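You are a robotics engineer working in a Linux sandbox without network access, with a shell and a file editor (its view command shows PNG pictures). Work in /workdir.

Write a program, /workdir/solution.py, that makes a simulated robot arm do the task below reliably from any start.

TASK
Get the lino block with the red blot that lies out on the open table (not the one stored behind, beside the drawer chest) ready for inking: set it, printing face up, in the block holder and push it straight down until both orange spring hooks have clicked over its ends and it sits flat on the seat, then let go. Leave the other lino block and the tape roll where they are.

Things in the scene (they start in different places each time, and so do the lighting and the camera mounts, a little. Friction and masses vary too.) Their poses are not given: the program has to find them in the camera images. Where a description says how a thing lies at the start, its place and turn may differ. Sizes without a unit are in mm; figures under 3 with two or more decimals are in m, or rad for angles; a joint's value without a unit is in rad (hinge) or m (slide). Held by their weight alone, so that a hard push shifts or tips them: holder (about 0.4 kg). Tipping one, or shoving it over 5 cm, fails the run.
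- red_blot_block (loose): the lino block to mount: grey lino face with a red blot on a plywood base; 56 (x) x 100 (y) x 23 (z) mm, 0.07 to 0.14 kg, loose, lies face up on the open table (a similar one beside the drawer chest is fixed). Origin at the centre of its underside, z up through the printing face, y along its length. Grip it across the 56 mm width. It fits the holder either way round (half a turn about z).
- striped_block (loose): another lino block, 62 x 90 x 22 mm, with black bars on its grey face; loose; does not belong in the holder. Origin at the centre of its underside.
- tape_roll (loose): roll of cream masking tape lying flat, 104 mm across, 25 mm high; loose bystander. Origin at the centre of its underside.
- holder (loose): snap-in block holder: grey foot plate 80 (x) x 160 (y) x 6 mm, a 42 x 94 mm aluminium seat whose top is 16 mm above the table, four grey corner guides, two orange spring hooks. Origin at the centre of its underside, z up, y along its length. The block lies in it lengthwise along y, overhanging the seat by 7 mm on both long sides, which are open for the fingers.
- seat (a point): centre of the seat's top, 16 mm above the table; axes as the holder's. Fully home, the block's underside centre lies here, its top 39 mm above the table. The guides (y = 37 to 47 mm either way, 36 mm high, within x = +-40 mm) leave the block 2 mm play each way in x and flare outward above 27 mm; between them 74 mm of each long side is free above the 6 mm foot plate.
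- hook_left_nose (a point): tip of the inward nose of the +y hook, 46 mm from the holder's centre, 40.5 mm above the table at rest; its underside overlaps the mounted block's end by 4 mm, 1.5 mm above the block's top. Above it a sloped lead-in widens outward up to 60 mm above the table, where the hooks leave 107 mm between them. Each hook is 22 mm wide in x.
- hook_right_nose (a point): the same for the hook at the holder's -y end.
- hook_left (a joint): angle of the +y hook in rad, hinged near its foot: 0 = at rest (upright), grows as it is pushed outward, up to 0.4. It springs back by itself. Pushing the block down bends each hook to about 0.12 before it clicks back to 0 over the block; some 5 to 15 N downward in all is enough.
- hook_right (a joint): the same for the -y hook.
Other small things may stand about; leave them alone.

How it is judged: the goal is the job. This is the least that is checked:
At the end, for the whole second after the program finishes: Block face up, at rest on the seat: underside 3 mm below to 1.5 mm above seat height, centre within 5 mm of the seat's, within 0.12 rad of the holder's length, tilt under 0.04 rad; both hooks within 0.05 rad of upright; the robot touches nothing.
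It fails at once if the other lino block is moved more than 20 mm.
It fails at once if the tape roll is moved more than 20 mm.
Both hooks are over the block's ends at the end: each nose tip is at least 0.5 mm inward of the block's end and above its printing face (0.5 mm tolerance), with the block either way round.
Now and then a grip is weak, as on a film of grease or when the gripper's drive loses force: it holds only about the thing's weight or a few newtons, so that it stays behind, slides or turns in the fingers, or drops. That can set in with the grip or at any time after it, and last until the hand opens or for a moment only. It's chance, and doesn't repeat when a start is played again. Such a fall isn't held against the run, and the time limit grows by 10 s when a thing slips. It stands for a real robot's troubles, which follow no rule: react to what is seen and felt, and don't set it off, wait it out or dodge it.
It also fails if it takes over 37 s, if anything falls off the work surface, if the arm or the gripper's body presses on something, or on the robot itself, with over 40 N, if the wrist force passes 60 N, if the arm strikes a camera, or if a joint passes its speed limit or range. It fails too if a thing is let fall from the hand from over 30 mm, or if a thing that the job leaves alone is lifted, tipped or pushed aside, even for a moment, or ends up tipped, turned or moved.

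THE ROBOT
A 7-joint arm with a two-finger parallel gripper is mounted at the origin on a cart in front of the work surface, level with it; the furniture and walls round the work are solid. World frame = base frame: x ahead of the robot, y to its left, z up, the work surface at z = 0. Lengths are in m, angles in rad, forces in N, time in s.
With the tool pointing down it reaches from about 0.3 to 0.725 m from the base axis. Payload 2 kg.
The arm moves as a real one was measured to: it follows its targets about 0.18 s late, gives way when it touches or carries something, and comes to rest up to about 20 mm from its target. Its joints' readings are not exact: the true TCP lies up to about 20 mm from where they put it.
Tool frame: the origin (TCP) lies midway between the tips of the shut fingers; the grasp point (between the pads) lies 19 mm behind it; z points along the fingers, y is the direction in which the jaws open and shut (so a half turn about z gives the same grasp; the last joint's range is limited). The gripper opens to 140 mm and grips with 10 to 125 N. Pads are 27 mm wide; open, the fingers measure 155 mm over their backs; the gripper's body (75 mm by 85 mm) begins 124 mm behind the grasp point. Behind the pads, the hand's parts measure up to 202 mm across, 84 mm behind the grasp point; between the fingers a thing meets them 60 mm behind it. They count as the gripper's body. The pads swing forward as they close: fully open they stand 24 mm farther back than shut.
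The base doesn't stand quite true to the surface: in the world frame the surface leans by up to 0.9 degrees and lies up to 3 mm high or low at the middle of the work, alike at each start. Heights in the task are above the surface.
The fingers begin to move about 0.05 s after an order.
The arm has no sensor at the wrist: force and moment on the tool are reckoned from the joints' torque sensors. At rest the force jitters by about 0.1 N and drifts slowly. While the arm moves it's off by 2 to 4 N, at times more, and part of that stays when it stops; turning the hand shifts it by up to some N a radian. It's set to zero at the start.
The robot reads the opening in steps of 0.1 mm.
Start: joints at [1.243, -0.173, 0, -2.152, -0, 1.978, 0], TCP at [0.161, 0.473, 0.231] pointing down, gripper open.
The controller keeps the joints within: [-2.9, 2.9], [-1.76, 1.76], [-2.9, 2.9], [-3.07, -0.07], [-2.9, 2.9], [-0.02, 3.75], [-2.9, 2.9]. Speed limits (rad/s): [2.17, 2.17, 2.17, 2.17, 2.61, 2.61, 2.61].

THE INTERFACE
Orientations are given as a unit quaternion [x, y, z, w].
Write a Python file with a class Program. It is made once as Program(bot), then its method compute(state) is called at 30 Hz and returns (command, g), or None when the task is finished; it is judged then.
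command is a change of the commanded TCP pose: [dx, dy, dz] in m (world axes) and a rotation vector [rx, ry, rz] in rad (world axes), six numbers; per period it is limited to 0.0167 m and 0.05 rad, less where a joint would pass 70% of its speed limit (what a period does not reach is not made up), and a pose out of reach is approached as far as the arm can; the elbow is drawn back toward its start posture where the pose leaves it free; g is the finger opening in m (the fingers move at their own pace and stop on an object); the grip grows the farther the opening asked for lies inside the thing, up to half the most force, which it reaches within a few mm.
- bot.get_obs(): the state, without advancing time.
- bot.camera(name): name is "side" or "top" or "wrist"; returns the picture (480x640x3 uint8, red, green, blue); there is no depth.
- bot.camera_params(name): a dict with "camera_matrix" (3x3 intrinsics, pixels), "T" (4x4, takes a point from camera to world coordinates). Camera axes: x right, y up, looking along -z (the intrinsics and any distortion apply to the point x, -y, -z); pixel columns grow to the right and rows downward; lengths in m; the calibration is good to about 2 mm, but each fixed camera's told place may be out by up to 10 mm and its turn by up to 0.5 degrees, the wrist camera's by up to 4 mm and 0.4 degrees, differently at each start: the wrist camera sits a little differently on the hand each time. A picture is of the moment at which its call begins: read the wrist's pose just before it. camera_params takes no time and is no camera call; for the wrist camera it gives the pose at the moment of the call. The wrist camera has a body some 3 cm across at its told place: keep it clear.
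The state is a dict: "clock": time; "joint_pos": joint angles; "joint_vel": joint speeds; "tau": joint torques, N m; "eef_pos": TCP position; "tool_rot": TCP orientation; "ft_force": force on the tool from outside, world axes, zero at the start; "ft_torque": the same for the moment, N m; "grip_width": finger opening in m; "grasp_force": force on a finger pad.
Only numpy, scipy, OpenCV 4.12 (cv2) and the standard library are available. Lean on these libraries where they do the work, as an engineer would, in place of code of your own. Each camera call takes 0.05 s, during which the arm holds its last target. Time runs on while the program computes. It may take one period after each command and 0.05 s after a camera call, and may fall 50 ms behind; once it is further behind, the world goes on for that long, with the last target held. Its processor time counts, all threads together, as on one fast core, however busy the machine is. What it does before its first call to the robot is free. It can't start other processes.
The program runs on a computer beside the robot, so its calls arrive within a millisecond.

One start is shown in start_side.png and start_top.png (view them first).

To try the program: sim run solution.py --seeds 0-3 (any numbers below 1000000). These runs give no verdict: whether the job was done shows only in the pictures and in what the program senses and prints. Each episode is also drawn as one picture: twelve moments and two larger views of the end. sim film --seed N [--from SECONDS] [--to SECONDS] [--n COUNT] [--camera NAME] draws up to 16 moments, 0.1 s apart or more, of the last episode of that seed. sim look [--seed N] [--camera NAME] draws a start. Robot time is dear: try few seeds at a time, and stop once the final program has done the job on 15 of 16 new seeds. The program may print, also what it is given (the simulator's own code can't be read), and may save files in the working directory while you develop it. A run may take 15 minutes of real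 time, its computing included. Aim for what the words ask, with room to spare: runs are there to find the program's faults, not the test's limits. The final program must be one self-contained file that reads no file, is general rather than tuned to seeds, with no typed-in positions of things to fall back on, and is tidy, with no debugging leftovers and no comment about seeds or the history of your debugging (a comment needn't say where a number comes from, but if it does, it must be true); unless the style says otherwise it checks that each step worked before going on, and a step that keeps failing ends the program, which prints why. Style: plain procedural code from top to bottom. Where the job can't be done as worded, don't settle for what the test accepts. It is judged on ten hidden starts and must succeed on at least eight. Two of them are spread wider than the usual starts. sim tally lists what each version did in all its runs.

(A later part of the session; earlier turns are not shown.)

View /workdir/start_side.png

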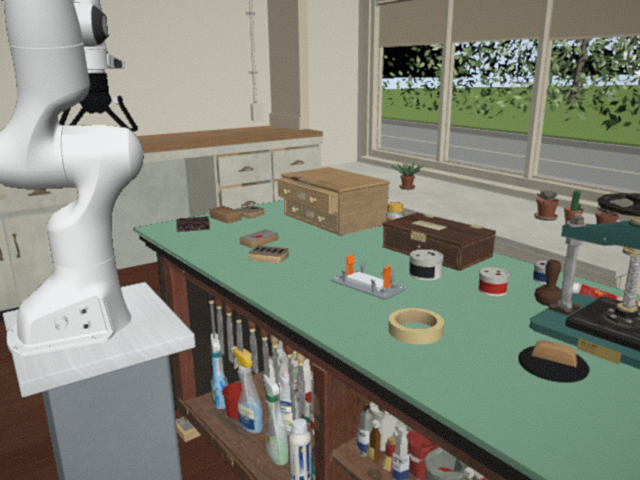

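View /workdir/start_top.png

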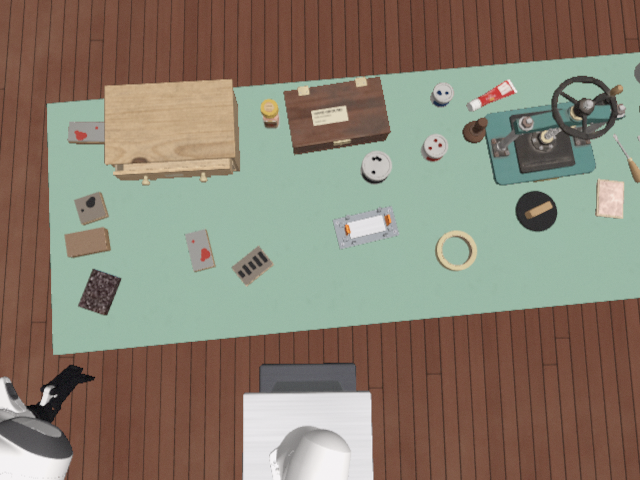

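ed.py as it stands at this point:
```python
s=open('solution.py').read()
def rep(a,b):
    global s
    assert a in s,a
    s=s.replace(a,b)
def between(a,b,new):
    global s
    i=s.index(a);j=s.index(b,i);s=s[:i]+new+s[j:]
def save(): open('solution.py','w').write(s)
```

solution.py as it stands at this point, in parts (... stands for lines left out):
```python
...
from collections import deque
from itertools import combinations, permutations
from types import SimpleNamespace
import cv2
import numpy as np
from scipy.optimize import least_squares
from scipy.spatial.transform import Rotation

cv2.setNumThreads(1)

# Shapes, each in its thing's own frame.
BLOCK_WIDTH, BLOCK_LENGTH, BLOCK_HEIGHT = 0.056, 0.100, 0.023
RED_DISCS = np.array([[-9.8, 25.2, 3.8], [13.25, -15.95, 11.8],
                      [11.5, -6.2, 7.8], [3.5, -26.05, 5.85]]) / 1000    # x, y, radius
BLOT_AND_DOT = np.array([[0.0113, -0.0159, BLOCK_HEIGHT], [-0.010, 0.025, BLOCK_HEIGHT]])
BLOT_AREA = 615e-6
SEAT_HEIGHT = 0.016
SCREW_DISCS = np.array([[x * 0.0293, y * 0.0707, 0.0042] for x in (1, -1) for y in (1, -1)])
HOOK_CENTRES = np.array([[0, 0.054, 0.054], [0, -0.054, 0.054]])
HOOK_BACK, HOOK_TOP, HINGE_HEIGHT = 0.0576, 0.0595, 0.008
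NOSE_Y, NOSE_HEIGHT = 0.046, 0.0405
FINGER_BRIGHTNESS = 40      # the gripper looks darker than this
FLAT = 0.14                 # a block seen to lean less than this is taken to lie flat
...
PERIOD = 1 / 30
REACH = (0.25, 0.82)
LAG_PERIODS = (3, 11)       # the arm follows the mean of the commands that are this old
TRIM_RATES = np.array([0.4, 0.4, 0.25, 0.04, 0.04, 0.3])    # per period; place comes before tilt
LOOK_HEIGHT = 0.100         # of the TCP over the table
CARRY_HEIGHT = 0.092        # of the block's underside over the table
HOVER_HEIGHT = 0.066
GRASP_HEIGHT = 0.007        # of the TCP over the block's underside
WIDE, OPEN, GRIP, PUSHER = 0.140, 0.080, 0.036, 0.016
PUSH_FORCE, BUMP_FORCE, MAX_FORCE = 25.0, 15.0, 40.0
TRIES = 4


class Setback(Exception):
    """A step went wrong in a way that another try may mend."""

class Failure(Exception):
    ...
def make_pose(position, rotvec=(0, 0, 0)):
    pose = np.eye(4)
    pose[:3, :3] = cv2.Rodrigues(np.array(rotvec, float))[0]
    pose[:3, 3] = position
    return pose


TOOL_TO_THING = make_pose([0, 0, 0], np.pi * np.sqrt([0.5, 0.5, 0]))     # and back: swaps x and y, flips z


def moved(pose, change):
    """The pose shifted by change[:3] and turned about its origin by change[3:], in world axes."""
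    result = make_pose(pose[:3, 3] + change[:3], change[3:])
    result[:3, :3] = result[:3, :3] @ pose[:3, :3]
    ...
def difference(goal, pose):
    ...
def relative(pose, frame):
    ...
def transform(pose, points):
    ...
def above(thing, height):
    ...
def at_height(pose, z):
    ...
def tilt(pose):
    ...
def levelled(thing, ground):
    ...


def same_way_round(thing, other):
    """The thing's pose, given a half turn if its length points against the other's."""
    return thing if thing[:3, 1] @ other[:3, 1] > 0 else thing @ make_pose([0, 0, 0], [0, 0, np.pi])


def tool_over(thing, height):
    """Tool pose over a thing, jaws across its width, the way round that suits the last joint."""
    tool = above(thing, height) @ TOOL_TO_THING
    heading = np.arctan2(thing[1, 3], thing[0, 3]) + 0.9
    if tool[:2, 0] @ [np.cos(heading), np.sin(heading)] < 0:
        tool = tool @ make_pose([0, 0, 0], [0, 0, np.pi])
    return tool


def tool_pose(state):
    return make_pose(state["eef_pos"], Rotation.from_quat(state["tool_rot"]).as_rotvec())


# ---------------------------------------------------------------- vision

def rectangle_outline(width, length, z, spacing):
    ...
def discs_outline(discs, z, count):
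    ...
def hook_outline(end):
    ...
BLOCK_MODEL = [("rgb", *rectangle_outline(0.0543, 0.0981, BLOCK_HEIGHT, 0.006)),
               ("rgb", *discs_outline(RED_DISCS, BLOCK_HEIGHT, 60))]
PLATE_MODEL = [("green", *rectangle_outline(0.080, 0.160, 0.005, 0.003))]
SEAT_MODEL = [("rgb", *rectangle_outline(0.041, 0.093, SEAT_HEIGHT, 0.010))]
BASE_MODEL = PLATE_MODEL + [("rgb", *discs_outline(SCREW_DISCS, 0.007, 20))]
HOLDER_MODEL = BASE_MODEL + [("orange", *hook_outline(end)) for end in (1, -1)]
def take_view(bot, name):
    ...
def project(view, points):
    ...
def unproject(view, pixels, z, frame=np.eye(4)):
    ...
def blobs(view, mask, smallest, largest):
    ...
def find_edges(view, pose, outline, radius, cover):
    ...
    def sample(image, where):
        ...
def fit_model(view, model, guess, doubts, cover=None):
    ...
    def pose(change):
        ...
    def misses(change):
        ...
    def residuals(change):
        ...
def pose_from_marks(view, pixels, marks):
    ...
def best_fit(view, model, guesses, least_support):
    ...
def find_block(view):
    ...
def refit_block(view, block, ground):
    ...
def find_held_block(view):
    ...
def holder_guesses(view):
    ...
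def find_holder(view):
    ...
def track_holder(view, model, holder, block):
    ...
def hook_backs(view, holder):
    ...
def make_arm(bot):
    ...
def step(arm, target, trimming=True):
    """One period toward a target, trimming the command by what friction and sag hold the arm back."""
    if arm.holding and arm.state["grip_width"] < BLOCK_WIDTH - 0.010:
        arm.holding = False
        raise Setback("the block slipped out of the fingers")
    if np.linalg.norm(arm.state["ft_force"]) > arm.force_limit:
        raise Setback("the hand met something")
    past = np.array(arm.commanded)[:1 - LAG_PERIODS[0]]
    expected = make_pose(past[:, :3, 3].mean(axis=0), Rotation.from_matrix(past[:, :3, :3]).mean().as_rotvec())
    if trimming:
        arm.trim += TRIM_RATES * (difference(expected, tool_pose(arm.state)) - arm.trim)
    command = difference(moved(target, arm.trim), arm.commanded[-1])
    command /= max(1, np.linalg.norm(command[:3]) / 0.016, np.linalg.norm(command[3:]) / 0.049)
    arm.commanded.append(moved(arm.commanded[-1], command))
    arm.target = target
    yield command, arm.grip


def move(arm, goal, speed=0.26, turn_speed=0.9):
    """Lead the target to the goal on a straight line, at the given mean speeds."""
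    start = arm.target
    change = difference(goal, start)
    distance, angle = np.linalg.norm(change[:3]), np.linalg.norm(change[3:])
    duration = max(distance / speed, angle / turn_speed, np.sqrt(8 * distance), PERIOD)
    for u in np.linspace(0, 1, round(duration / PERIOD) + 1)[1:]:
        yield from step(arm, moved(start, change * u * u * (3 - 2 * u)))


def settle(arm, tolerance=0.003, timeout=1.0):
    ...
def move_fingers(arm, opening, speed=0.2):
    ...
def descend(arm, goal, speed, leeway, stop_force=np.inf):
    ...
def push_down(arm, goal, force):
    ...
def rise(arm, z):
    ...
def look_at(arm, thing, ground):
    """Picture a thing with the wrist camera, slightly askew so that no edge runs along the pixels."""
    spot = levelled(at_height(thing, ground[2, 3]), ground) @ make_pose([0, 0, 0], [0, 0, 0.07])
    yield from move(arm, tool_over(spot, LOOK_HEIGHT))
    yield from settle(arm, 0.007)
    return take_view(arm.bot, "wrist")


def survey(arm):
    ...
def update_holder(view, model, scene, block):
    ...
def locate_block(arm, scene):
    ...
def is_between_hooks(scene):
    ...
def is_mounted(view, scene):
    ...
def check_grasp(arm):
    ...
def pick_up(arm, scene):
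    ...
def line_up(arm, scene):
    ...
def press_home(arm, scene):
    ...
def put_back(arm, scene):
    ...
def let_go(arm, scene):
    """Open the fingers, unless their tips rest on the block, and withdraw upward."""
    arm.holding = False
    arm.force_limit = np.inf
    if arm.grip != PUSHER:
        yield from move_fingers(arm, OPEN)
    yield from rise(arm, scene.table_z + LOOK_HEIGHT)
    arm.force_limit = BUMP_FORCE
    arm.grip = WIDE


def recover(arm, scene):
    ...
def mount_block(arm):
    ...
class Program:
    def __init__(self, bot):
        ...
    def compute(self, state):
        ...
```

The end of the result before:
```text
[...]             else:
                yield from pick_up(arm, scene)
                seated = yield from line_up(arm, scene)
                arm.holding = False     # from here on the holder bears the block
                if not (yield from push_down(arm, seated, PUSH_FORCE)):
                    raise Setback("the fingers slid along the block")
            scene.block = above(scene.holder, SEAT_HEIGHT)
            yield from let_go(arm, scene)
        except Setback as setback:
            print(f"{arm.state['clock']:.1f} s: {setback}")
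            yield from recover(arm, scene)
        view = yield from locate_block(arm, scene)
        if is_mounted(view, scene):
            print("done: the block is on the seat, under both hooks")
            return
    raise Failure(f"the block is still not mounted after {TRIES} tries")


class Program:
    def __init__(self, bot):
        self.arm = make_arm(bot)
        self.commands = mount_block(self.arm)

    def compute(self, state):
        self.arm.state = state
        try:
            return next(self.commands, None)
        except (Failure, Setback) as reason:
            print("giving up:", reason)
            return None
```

```bash
cd /workdir; python3 - <<'E'
from ed import *
between("def tool_over(","def tool_pose",'''def twist(tool):
    """The hand's turn relative to the arm's direction, which the last joint has to provide."""
    return np.angle(complex(*tool[:2, 0]) / complex(*tool[:2, 3]))


''')
rep("tool_over(","tool_over(arm, ")
rep("def step(",'''def tool_over(arm, thing, height):
    """Tool pose over a thing, jaws across its width, the way round that suits the last joint."""
    tool = above(thing, height) @ TOOL_TO_THING
    liked = 0.9
    if np.linalg.norm(tool[:2, 3] - arm.target[:2, 3]) < 0.06:     # once there, rather not turn round
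        liked += np.clip(twist(arm.target) - liked, -0.2, 0.2)
    return min(tool, tool @ HALF_TURN, key=lambda pose: abs(twist(pose) - liked))


def step(''')
rep("thing @ make_pose([0, 0, 0], [0, 0, np.pi])","thing @ HALF_TURN")
rep("TOOL_TO_THING = ","HALF_TURN = make_pose([0, 0, 0], [0, 0, np.pi])\nTOOL_TO_THING = ")
rep('''    distance, angle = np''','''    if abs(twist(moved(start, change / 2)) - (twist(start) + twist(goal)) / 2) > np.pi / 2:
        change[3:] *= 1 - 2 * np.pi / np.linalg.norm(change[3:])    # the short way passes the joint's stop
    distance, angle = np''')
between('    """Open the fingers, unless',"    yield from rise(arm, scene.table_z + LOOK",'''    """Open the fingers if the block is between them, and withdraw upward."""
    arm.holding = False
    arm.force_limit = np.inf
    if arm.state["grip_width"] > EMPTY_WIDTH:
        yield from move_fingers(arm, max(OPEN, arm.state["grip_width"] + 0.010))
    else:
        yield from settle(arm, 0.03, 0.5)
''')
rep("< BLOCK_WIDTH - 0.010:","< EMPTY_WIDTH:")
rep("0.036, 0.016\n","0.036, 0.016       # finger openings\nEMPTY_WIDTH = 0.046         # fingers closer than this are not round the block\n")
rep("[[0.0113, -0.0159, BLOCK_HEIGHT], [-0.010, 0.025, BLOCK_HEIGHT]])","[[0.0115, -0.0157, BLOCK_HEIGHT], [-0.0098, 0.0252, BLOCK_HEIGHT]])     # centroids")
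save()
E
cat > ut.py <<'E'
import numpy as np,solution as S
from types import SimpleNamespace as N
def st(arm,t): arm.target=t;yield S.twist(t)
S.step=st;r=np.random.default_rng(0);m=0
arm=N(target=S.make_pose([.16,.47,.23],[0,0,1.24-np.pi/2])@S.TOOL_TO_THING)
for i in range(600):
    T=S.make_pose([r.uniform(.33,.68),r.uniform(-.35,.5),0],[0,0,r.uniform(-3.14,3.14)])@S.make_pose([0,0,0],[*r.normal(0,.03,2),0])
    m=max(m,np.abs(list(S.move(arm,S.tool_over(arm,T,.1)))).max())
print(m)
E
python3 ut.py; cat solution.py tail.py > dev.py; for s in 103 127; do sim run dev.py --seeds $s | grep -v "find_block\|refit\|find_held"; done
```

```text
2.6002835720508584
seed 103: ran (18.63 s, 0.33 s of it while the program computed)
  peaks (forces smoothed over 0.04 s; joint_speed as a share of its limit): {'wrist_N': 23.0, 'joint_speed': 0.69}
  printed:
    0.00 find_holder [ 475.7 -220.6   -0.5] n[ 0. -0.] yaw-1.205 
    3.29 find_holder [ 475.3 -250.7    8.9] n[-0.007  0.03 ] yaw-1.222 
    3.29 hook_backs [0.0572 0.0572] 
       7.07 7.63 move_fingers None err [ 1.9  0.5 -1.2 -5.3  1.6 -8.2] F [ 1.1 -0.8  0. ] w 0.0519 62
    10.28 track_holder [ 475.7 -250.9    8.9] n[-0.006  0.03 ] yaw-1.222 block in holder [ 2.2  0.3 91.3] n[-0.01  -0.011] yaw-1.575
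    12.20 track_holder [ 475.5 -250.6    8.8] n[-0.006  0.029] yaw-1.221 block in holder [-2.6  2.8 66.8] n[-0.011  0.008] yaw-1.571
    12.92 track_holder [ 475.5 -250.5    8.9] n[-0.006  0.029] yaw-1.221 block in holder [-1.3  1.  63.2] n[-0.007  0.009] yaw-1.572
       12.92 15.70 push_down True err [  2.2  -0.5   2.6  -1.2 -15.3   2.1] F [-3.3  0.7  5. ] w 0.0519 63
       15.70 16.03 move_fingers None err [  2.7   0.8   2.5  -0.1 -15.5   4. ] F [-0.4 -0.8 -1.3] w 0.0800 0
    17.17 track_holder [ 474.8 -249.6    8.9] n[-0.006  0.029] yaw-1.222 block in holder [-1.1  1.9 16.7] n[-0. -0.] yaw-1.564
    17.17 hook_backs [0.0571 0.0573] 
    done: the block is on the seat, under both hooks
    d/run_311215.pkl
seed 103 drawn, picture: /workdir/pics/film_30_103.png
1 run
seed 127: ran (19.77 s, 0.23 s of it while the program computed)
  peaks (forces smoothed over 0.04 s; joint_speed as a share of its limit): {'wrist_N': 22.01, 'joint_speed': 0.62}
  printed:
    0.00 find_holder [ 556.2 -231.9    1.1] n[-0.  0.] yaw-1.162 
    3.91 find_holder [ 556.4 -249.4    8.3] n[-0.016  0.035] yaw-1.170 
    3.91 hook_backs [0.0574 0.0574] 
       7.97 8.54 move_fingers None err [-0.3  0.7 -1.   3.6  3.5  0.8] F [0.4 0.3 0.6] w 0.0520 63
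    12.09 track_holder [ 557.1 -249.9    8.2] n[-0.016  0.035] yaw-1.169 block in holder [-1.3  0.6 89.7] n[-0.008 -0.002] yaw-1.570
    13.81 track_holder [ 557.  -249.4    8. ] n[-0.015  0.034] yaw-1.168 block in holder [ 0.6 -0.1 64.6] n[-0.005  0.016] yaw-1.567
       13.81 16.96 push_down True err [  3.5  -1.6   1.8  -8.6 -12.5   0.8] F [-2.3 -0.8  5.2] w 0.0520 64
       16.96 17.29 move_fingers None err [  3.3  -1.5   1.4  -6.8 -12.5   0. ] F [-1.2 -0.9 -1. ] w 0.0800 0
    18.43 track_holder [ 558.6 -249.3    7.8] n[-0.015  0.034] yaw-1.166 block in holder [-0.5  1.7 16.5] n[-0.  0.] yaw-1.572
    18.43 hook_backs [0.0573 0.0574] 
    done: the block is on the seat, under both hooks
    d/run_326475.pkl
seed 127 drawn, picture: /workdir/pics/film_31_127.png
1 run
```

```bash
cd /workdir; sim run solution.py --seeds 2000-2015 | tee final.txt | grep -v drawn; python3 - <<'E'
import cv2,re,numpy as np
F=re.findall(r'picture: (\S+)',open('final.txt').read())
I=[cv2.imread(f)[675:] for f in F]
I=[np.hstack([cv2.resize(i[100:350,230:430],(240,300)),cv2.resize(i[30:350,620:1180],(525,300))]) for i in I]
I+=[I[0]*0]*(-len(I)%3)
cv2.imwrite('m.png',np.vstack([np.hstack(I[i:i+3]) for i in range(0,len(I),3)]));print(len(F))
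E
```

View /workdir/m.png

```text
seed 2000: ran (17.18 s)
  peaks (forces smoothed over 0.04 s; joint_speed as a share of its limit): {'wrist_N': 22.56, 'joint_speed': 0.69}
  printed:
    done: the block is on the seat, under both hooks
seed 2001: ran (18.47 s, 0.29 s of it while the program computed)
  peaks (forces smoothed over 0.04 s; joint_speed as a share of its limit): {'wrist_N': 22.51, 'joint_speed': 0.53}
  printed:
    done: the block is on the seat, under both hooks
seed 2002: ran (18.74 s, 0.94 s of it while the program computed)
  peaks (forces smoothed over 0.04 s; joint_speed as a share of its limit): {'wrist_N': 22.94, 'joint_speed': 0.32}
  printed:
    done: the block is on the seat, under both hooks
seed 2003: ran (17.22 s)
  peaks (forces smoothed over 0.04 s; joint_speed as a share of its limit): {'wrist_N': 24.61, 'joint_speed': 0.56}
  printed:
    done: the block is on the seat, under both hooks
seed 2004: ran (22.58 s, 0.1 s of it while the program computed)
  peaks (forces smoothed over 0.04 s; joint_speed as a share of its limit): {'wrist_N': 23.68, 'joint_speed': 0.49}
  printed:
    done: the block is on the seat, under both hooks
seed 2005: ran (18.38 s)
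  peaks (forces smoothed over 0.04 s; joint_speed as a share of its limit): {'wrist_N': 22.76, 'joint_speed': 0.65}
  printed:
    done: the block is on the seat, under both hooks
seed 2006: ran (16.82 s)
  peaks (forces smoothed over 0.04 s; joint_speed as a share of its limit): {'wrist_N': 23.1, 'joint_speed': 0.4}
  printed:
    done: the block is on the seat, under both hooks
seed 2007: ran (19.07 s)
  peaks (forces smoothed over 0.04 s; joint_speed as a share of its limit): {'wrist_N': 23.69, 'joint_speed': 0.67}
  printed:
    done: the block is on the seat, under both hooks
seed 2008: ran (19.34 s, 0.53 s of it while the program computed)
  peaks (forces smoothed over 0.04 s; joint_speed as a share of its limit): {'wrist_N': 22.29, 'joint_speed': 0.39}
  printed:
    done: the block is on the seat, under both hooks
seed 2009: ran (18.17 s, 0.22 s of it while the program computed)
  peaks (forces smoothed over 0.04 s; joint_speed as a share of its limit): {'wrist_N': 22.59, 'joint_speed': 0.39}
  printed:
    done: the block is on the seat, under both hooks
seed 2010: ran (21.35 s)
  peaks (forces smoothed over 0.04 s; joint_speed as a share of its limit): {'wrist_N': 23.46, 'joint_speed': 0.34}
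  printed:
    7.5 s: the block slipped out of the fingers
    done: the block is on the seat, under both hooks
seed 2011: ran (19.07 s, 0.45 s of it while the program computed)
  peaks (forces smoothed over 0.04 s; joint_speed as a share of its limit): {'wrist_N': 22.34, 'joint_speed': 0.68}
  printed:
    done: the block is on the seat, under both hooks
seed 2012: ran (19.54 s, 0.33 s of it while the program computed)
  peaks (forces smoothed over 0.04 s; joint_speed as a share of its limit): {'wrist_N': 23.75, 'joint_speed': 0.4}
  printed:
    done: the block is on the seat, under both hooks
seed 2013: ran (18.87 s, 0.22 s of it while the program computed)
  peaks (forces smoothed over 0.04 s; joint_speed as a share of its limit): {'wrist_N': 23.11, 'joint_speed': 0.4}
  printed:
    done: the block is on the seat, under both hooks
seed 2014: ran (20.48 s)
  peaks (forces smoothed over 0.04 s; joint_speed as a share of its limit): {'wrist_N': 23.86, 'joint_speed': 0.7}
  printed:
    done: the block is on the seat, under both hooks
seed 2015: ran (21.25 s, 0.13 s of it while the program computed)
  peaks (forces smoothed over 0.04 s; joint_speed as a share of its limit): {'wrist_N': 23.51, 'joint_speed': 0.39}
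  printed:
    done: the block is on the seat, under both hooks
16 run
16
```

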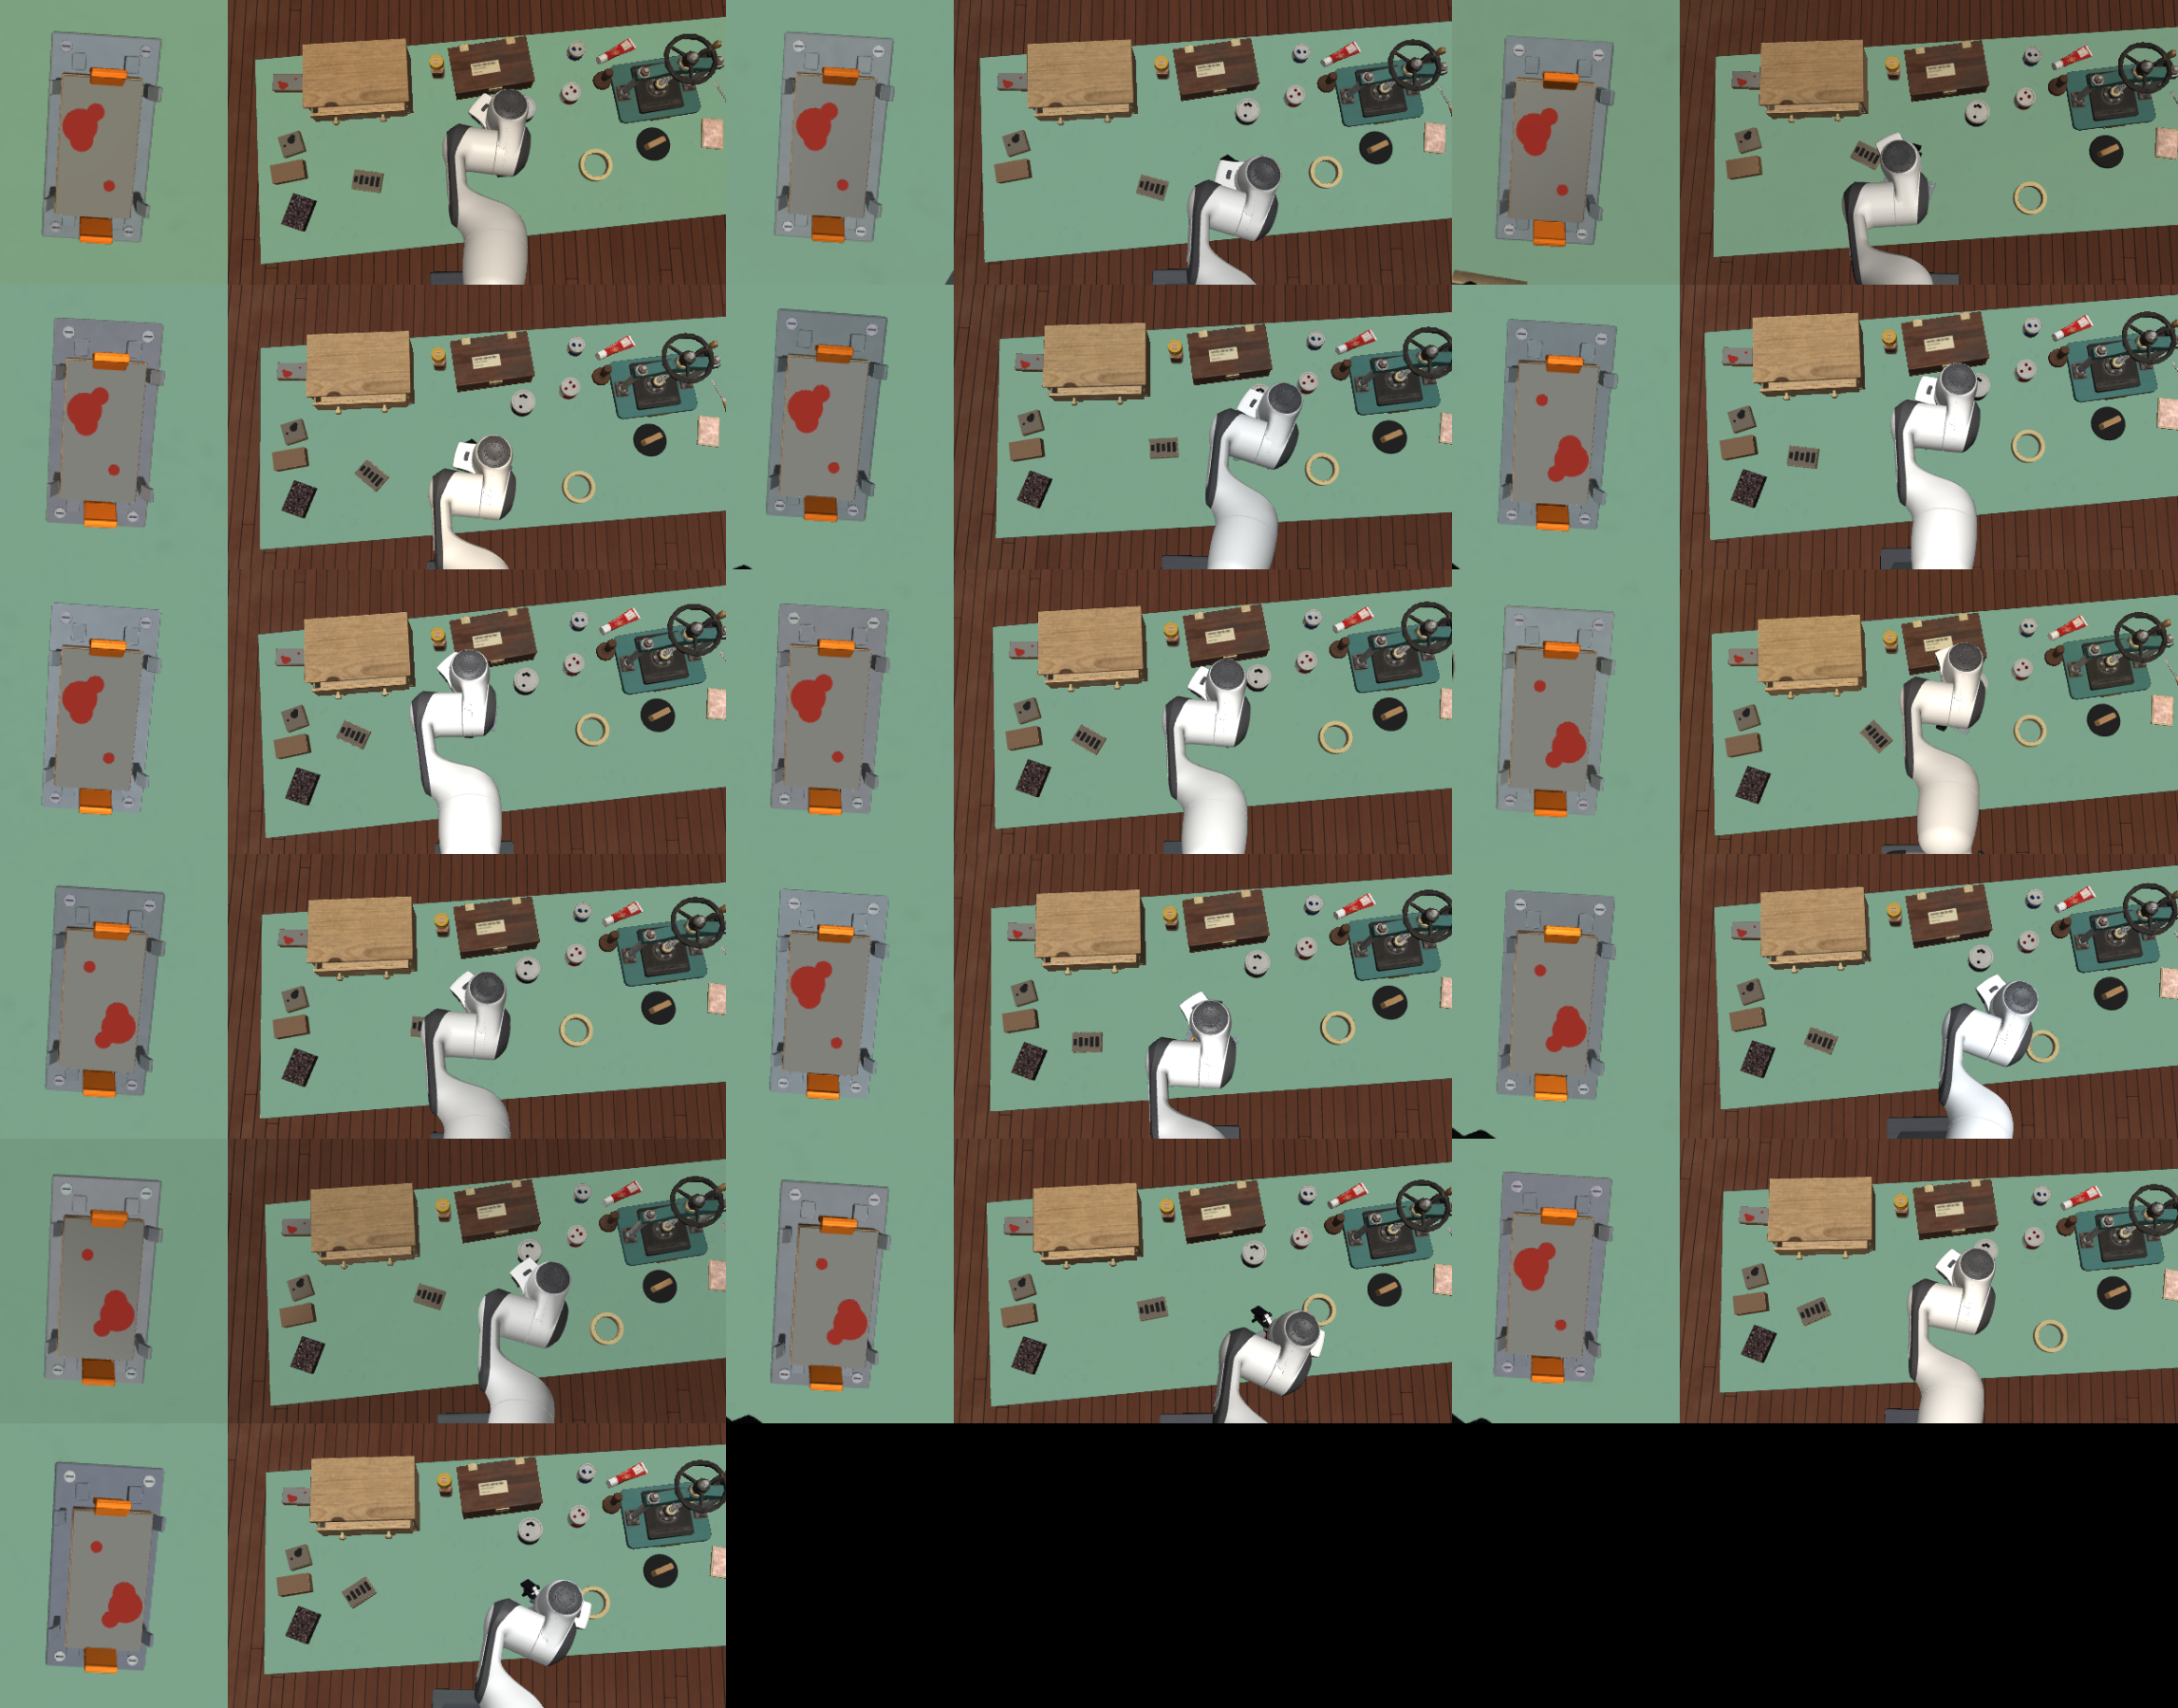

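```bash
cd /workdir; python3 - <<'E'
import cv2,re,numpy as np,subprocess
F=re.findall(r'picture: (\S+)',open('final.txt').read());I=[]
for s,f in zip(range(2000,2016),F):
    a=cv2.imread(subprocess.getoutput(f'sim look --seed {s} --camera top').split()[-1]);b=cv2.resize(cv2.imread(f)[675:,600:],(640,480))
    I.append(cv2.addWeighted(a,.5,b,.5,0)[90:350,30:530])
cv2.imwrite('m.png',np.vstack([np.hstack(I[i:i+4]) for i in range(0,16,4)]))
E
cp $(sim film --seed 2004 --from 11 --to 22 --n 12 --camera wrist | awk '{print $NF}') m2.png; sim tally | tail -30; grep -n -i "seed\|pickle\|open(" solution.py
```

View /workdir/m.png

View /workdir/m2.png

```text
versions 1-3: 5 runs
version 4, dev.py: 3 runs, on seeds 2-3,8; peak wrist force 10 N, highest fall 0 mm, largest shift of a thing to be left alone 0 mm
version 5, dev.py: 2 runs, on seeds 2-3; peak wrist force 24 N, highest fall 0 mm, largest shift of a thing to be left alone 0 mm
version 6, dev.py: 5 runs, on seeds 4-8; peak wrist force 24 N, highest fall 0 mm, largest shift of a thing to be left alone 0 mm
version 7, dev.py: 6 runs, on seeds 10-15; peak wrist force 25 N, highest fall 0 mm, largest shift of a thing to be left alone 0 mm
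version 8, devf.py: 1 runs, on seeds 10; peak wrist force 22 N, highest fall 46 mm, largest shift of a thing to be left alone 3 mm
version 9, devf.py: 1 runs, on seeds 11; peak wrist force 24 N, highest fall 7 mm, largest shift of a thing to be left alone 0 mm
version 10, devf.py: 1 runs, on seeds 14; peak wrist force 24 N, highest fall 24 mm, largest shift of a thing to be left alone 0 mm
version 11, devf.py: 1 runs, on seeds 13; peak wrist force 27 N, highest fall 3 mm, largest shift of a thing to be left alone 0 mm
version 12, devf.py: 1 runs, on seeds 12; peak wrist force 26 N, highest fall 22 mm, largest shift of a thing to be left alone 0 mm
version 13, dev.py: 3 runs, on seeds 121,128,131; peak wrist force 25 N, highest fall 0 mm, largest shift of a thing to be left alone 0 mm
version 14, dev.py: 2 runs, on seeds 103,127; peak wrist force 23 N, highest fall 0 mm, largest shift of a thing to be left alone 0 mm
version 15, solution.py as it stands: 16 runs, on seeds 2000-2015; peak wrist force 25 N, highest fall 0 mm, largest shift of a thing to be left alone 0 mm
```

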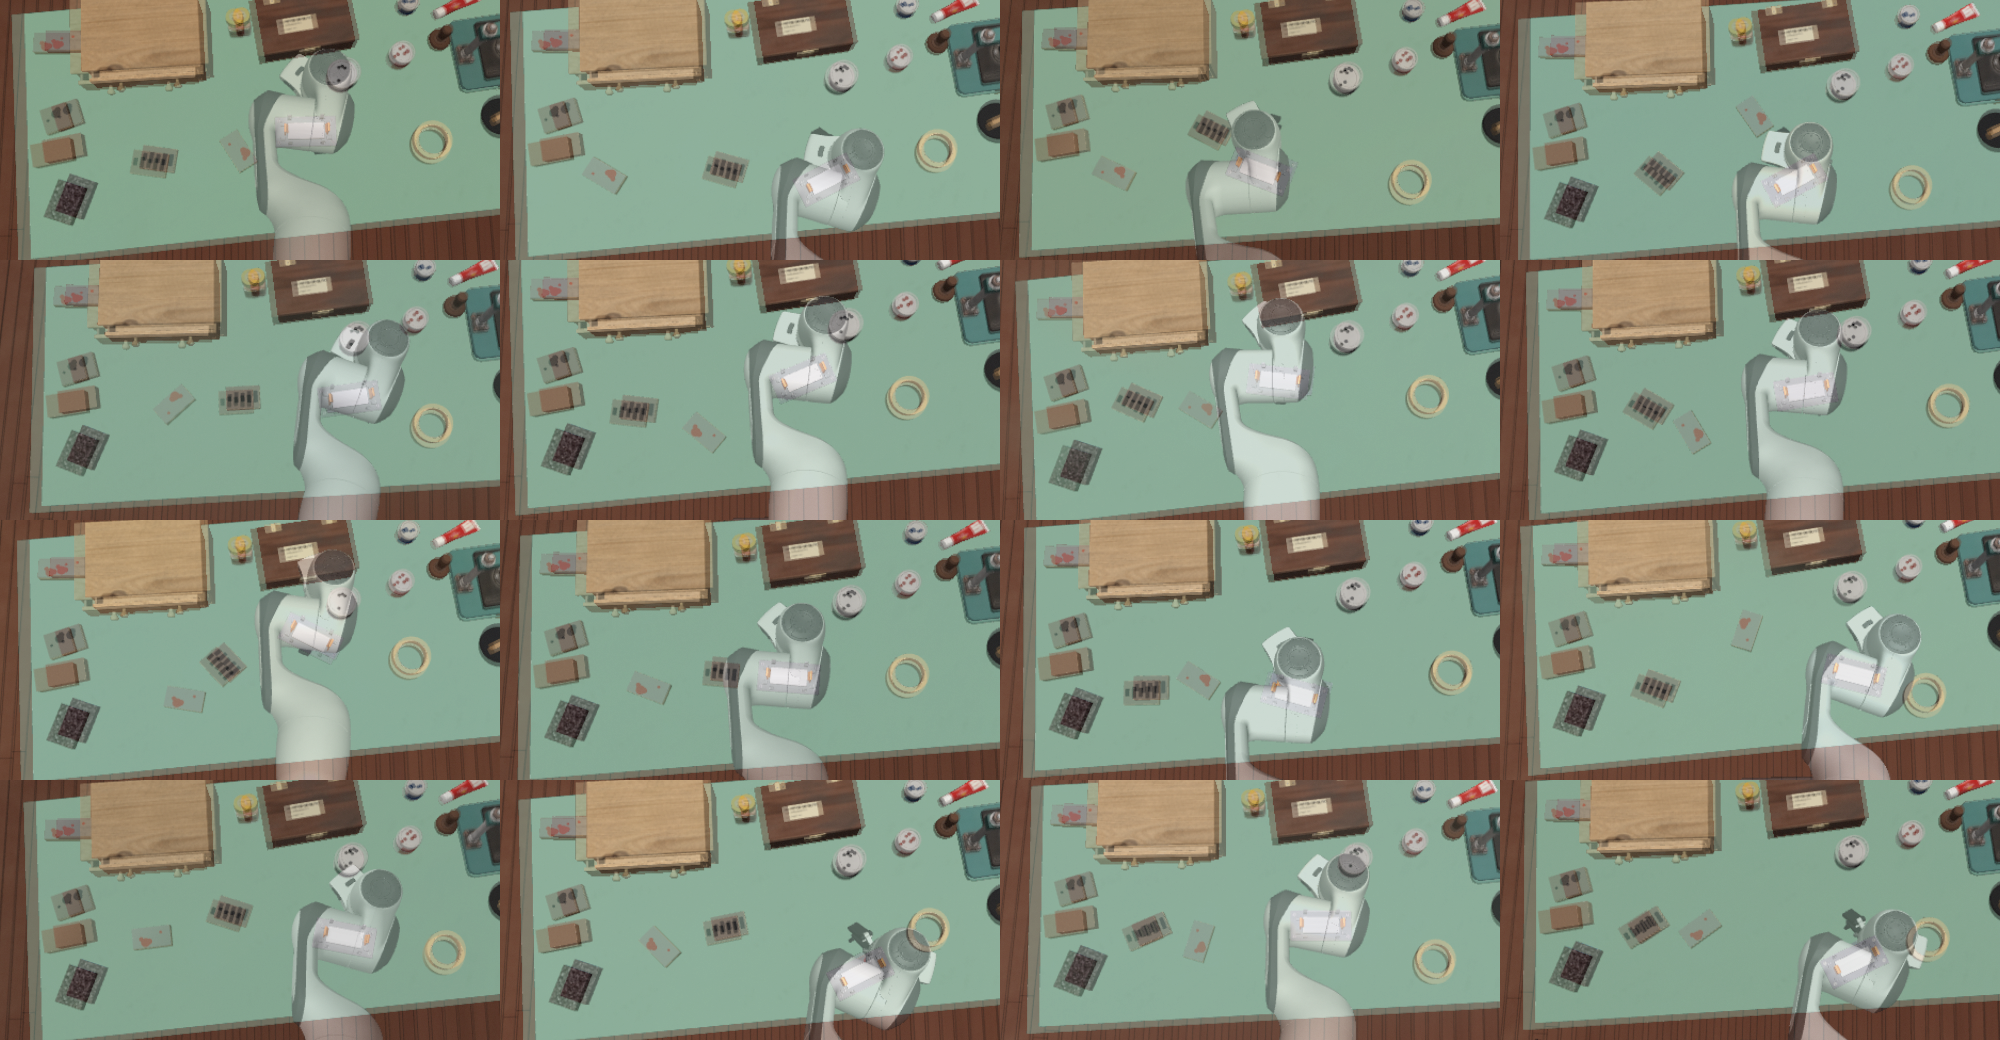

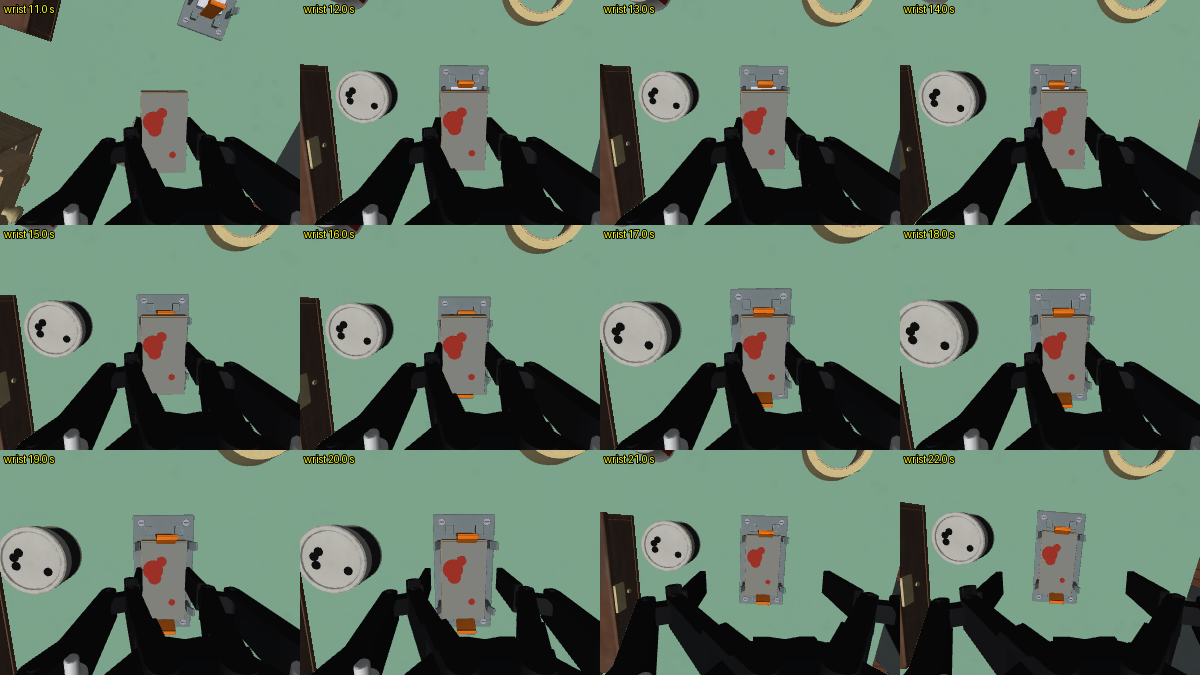

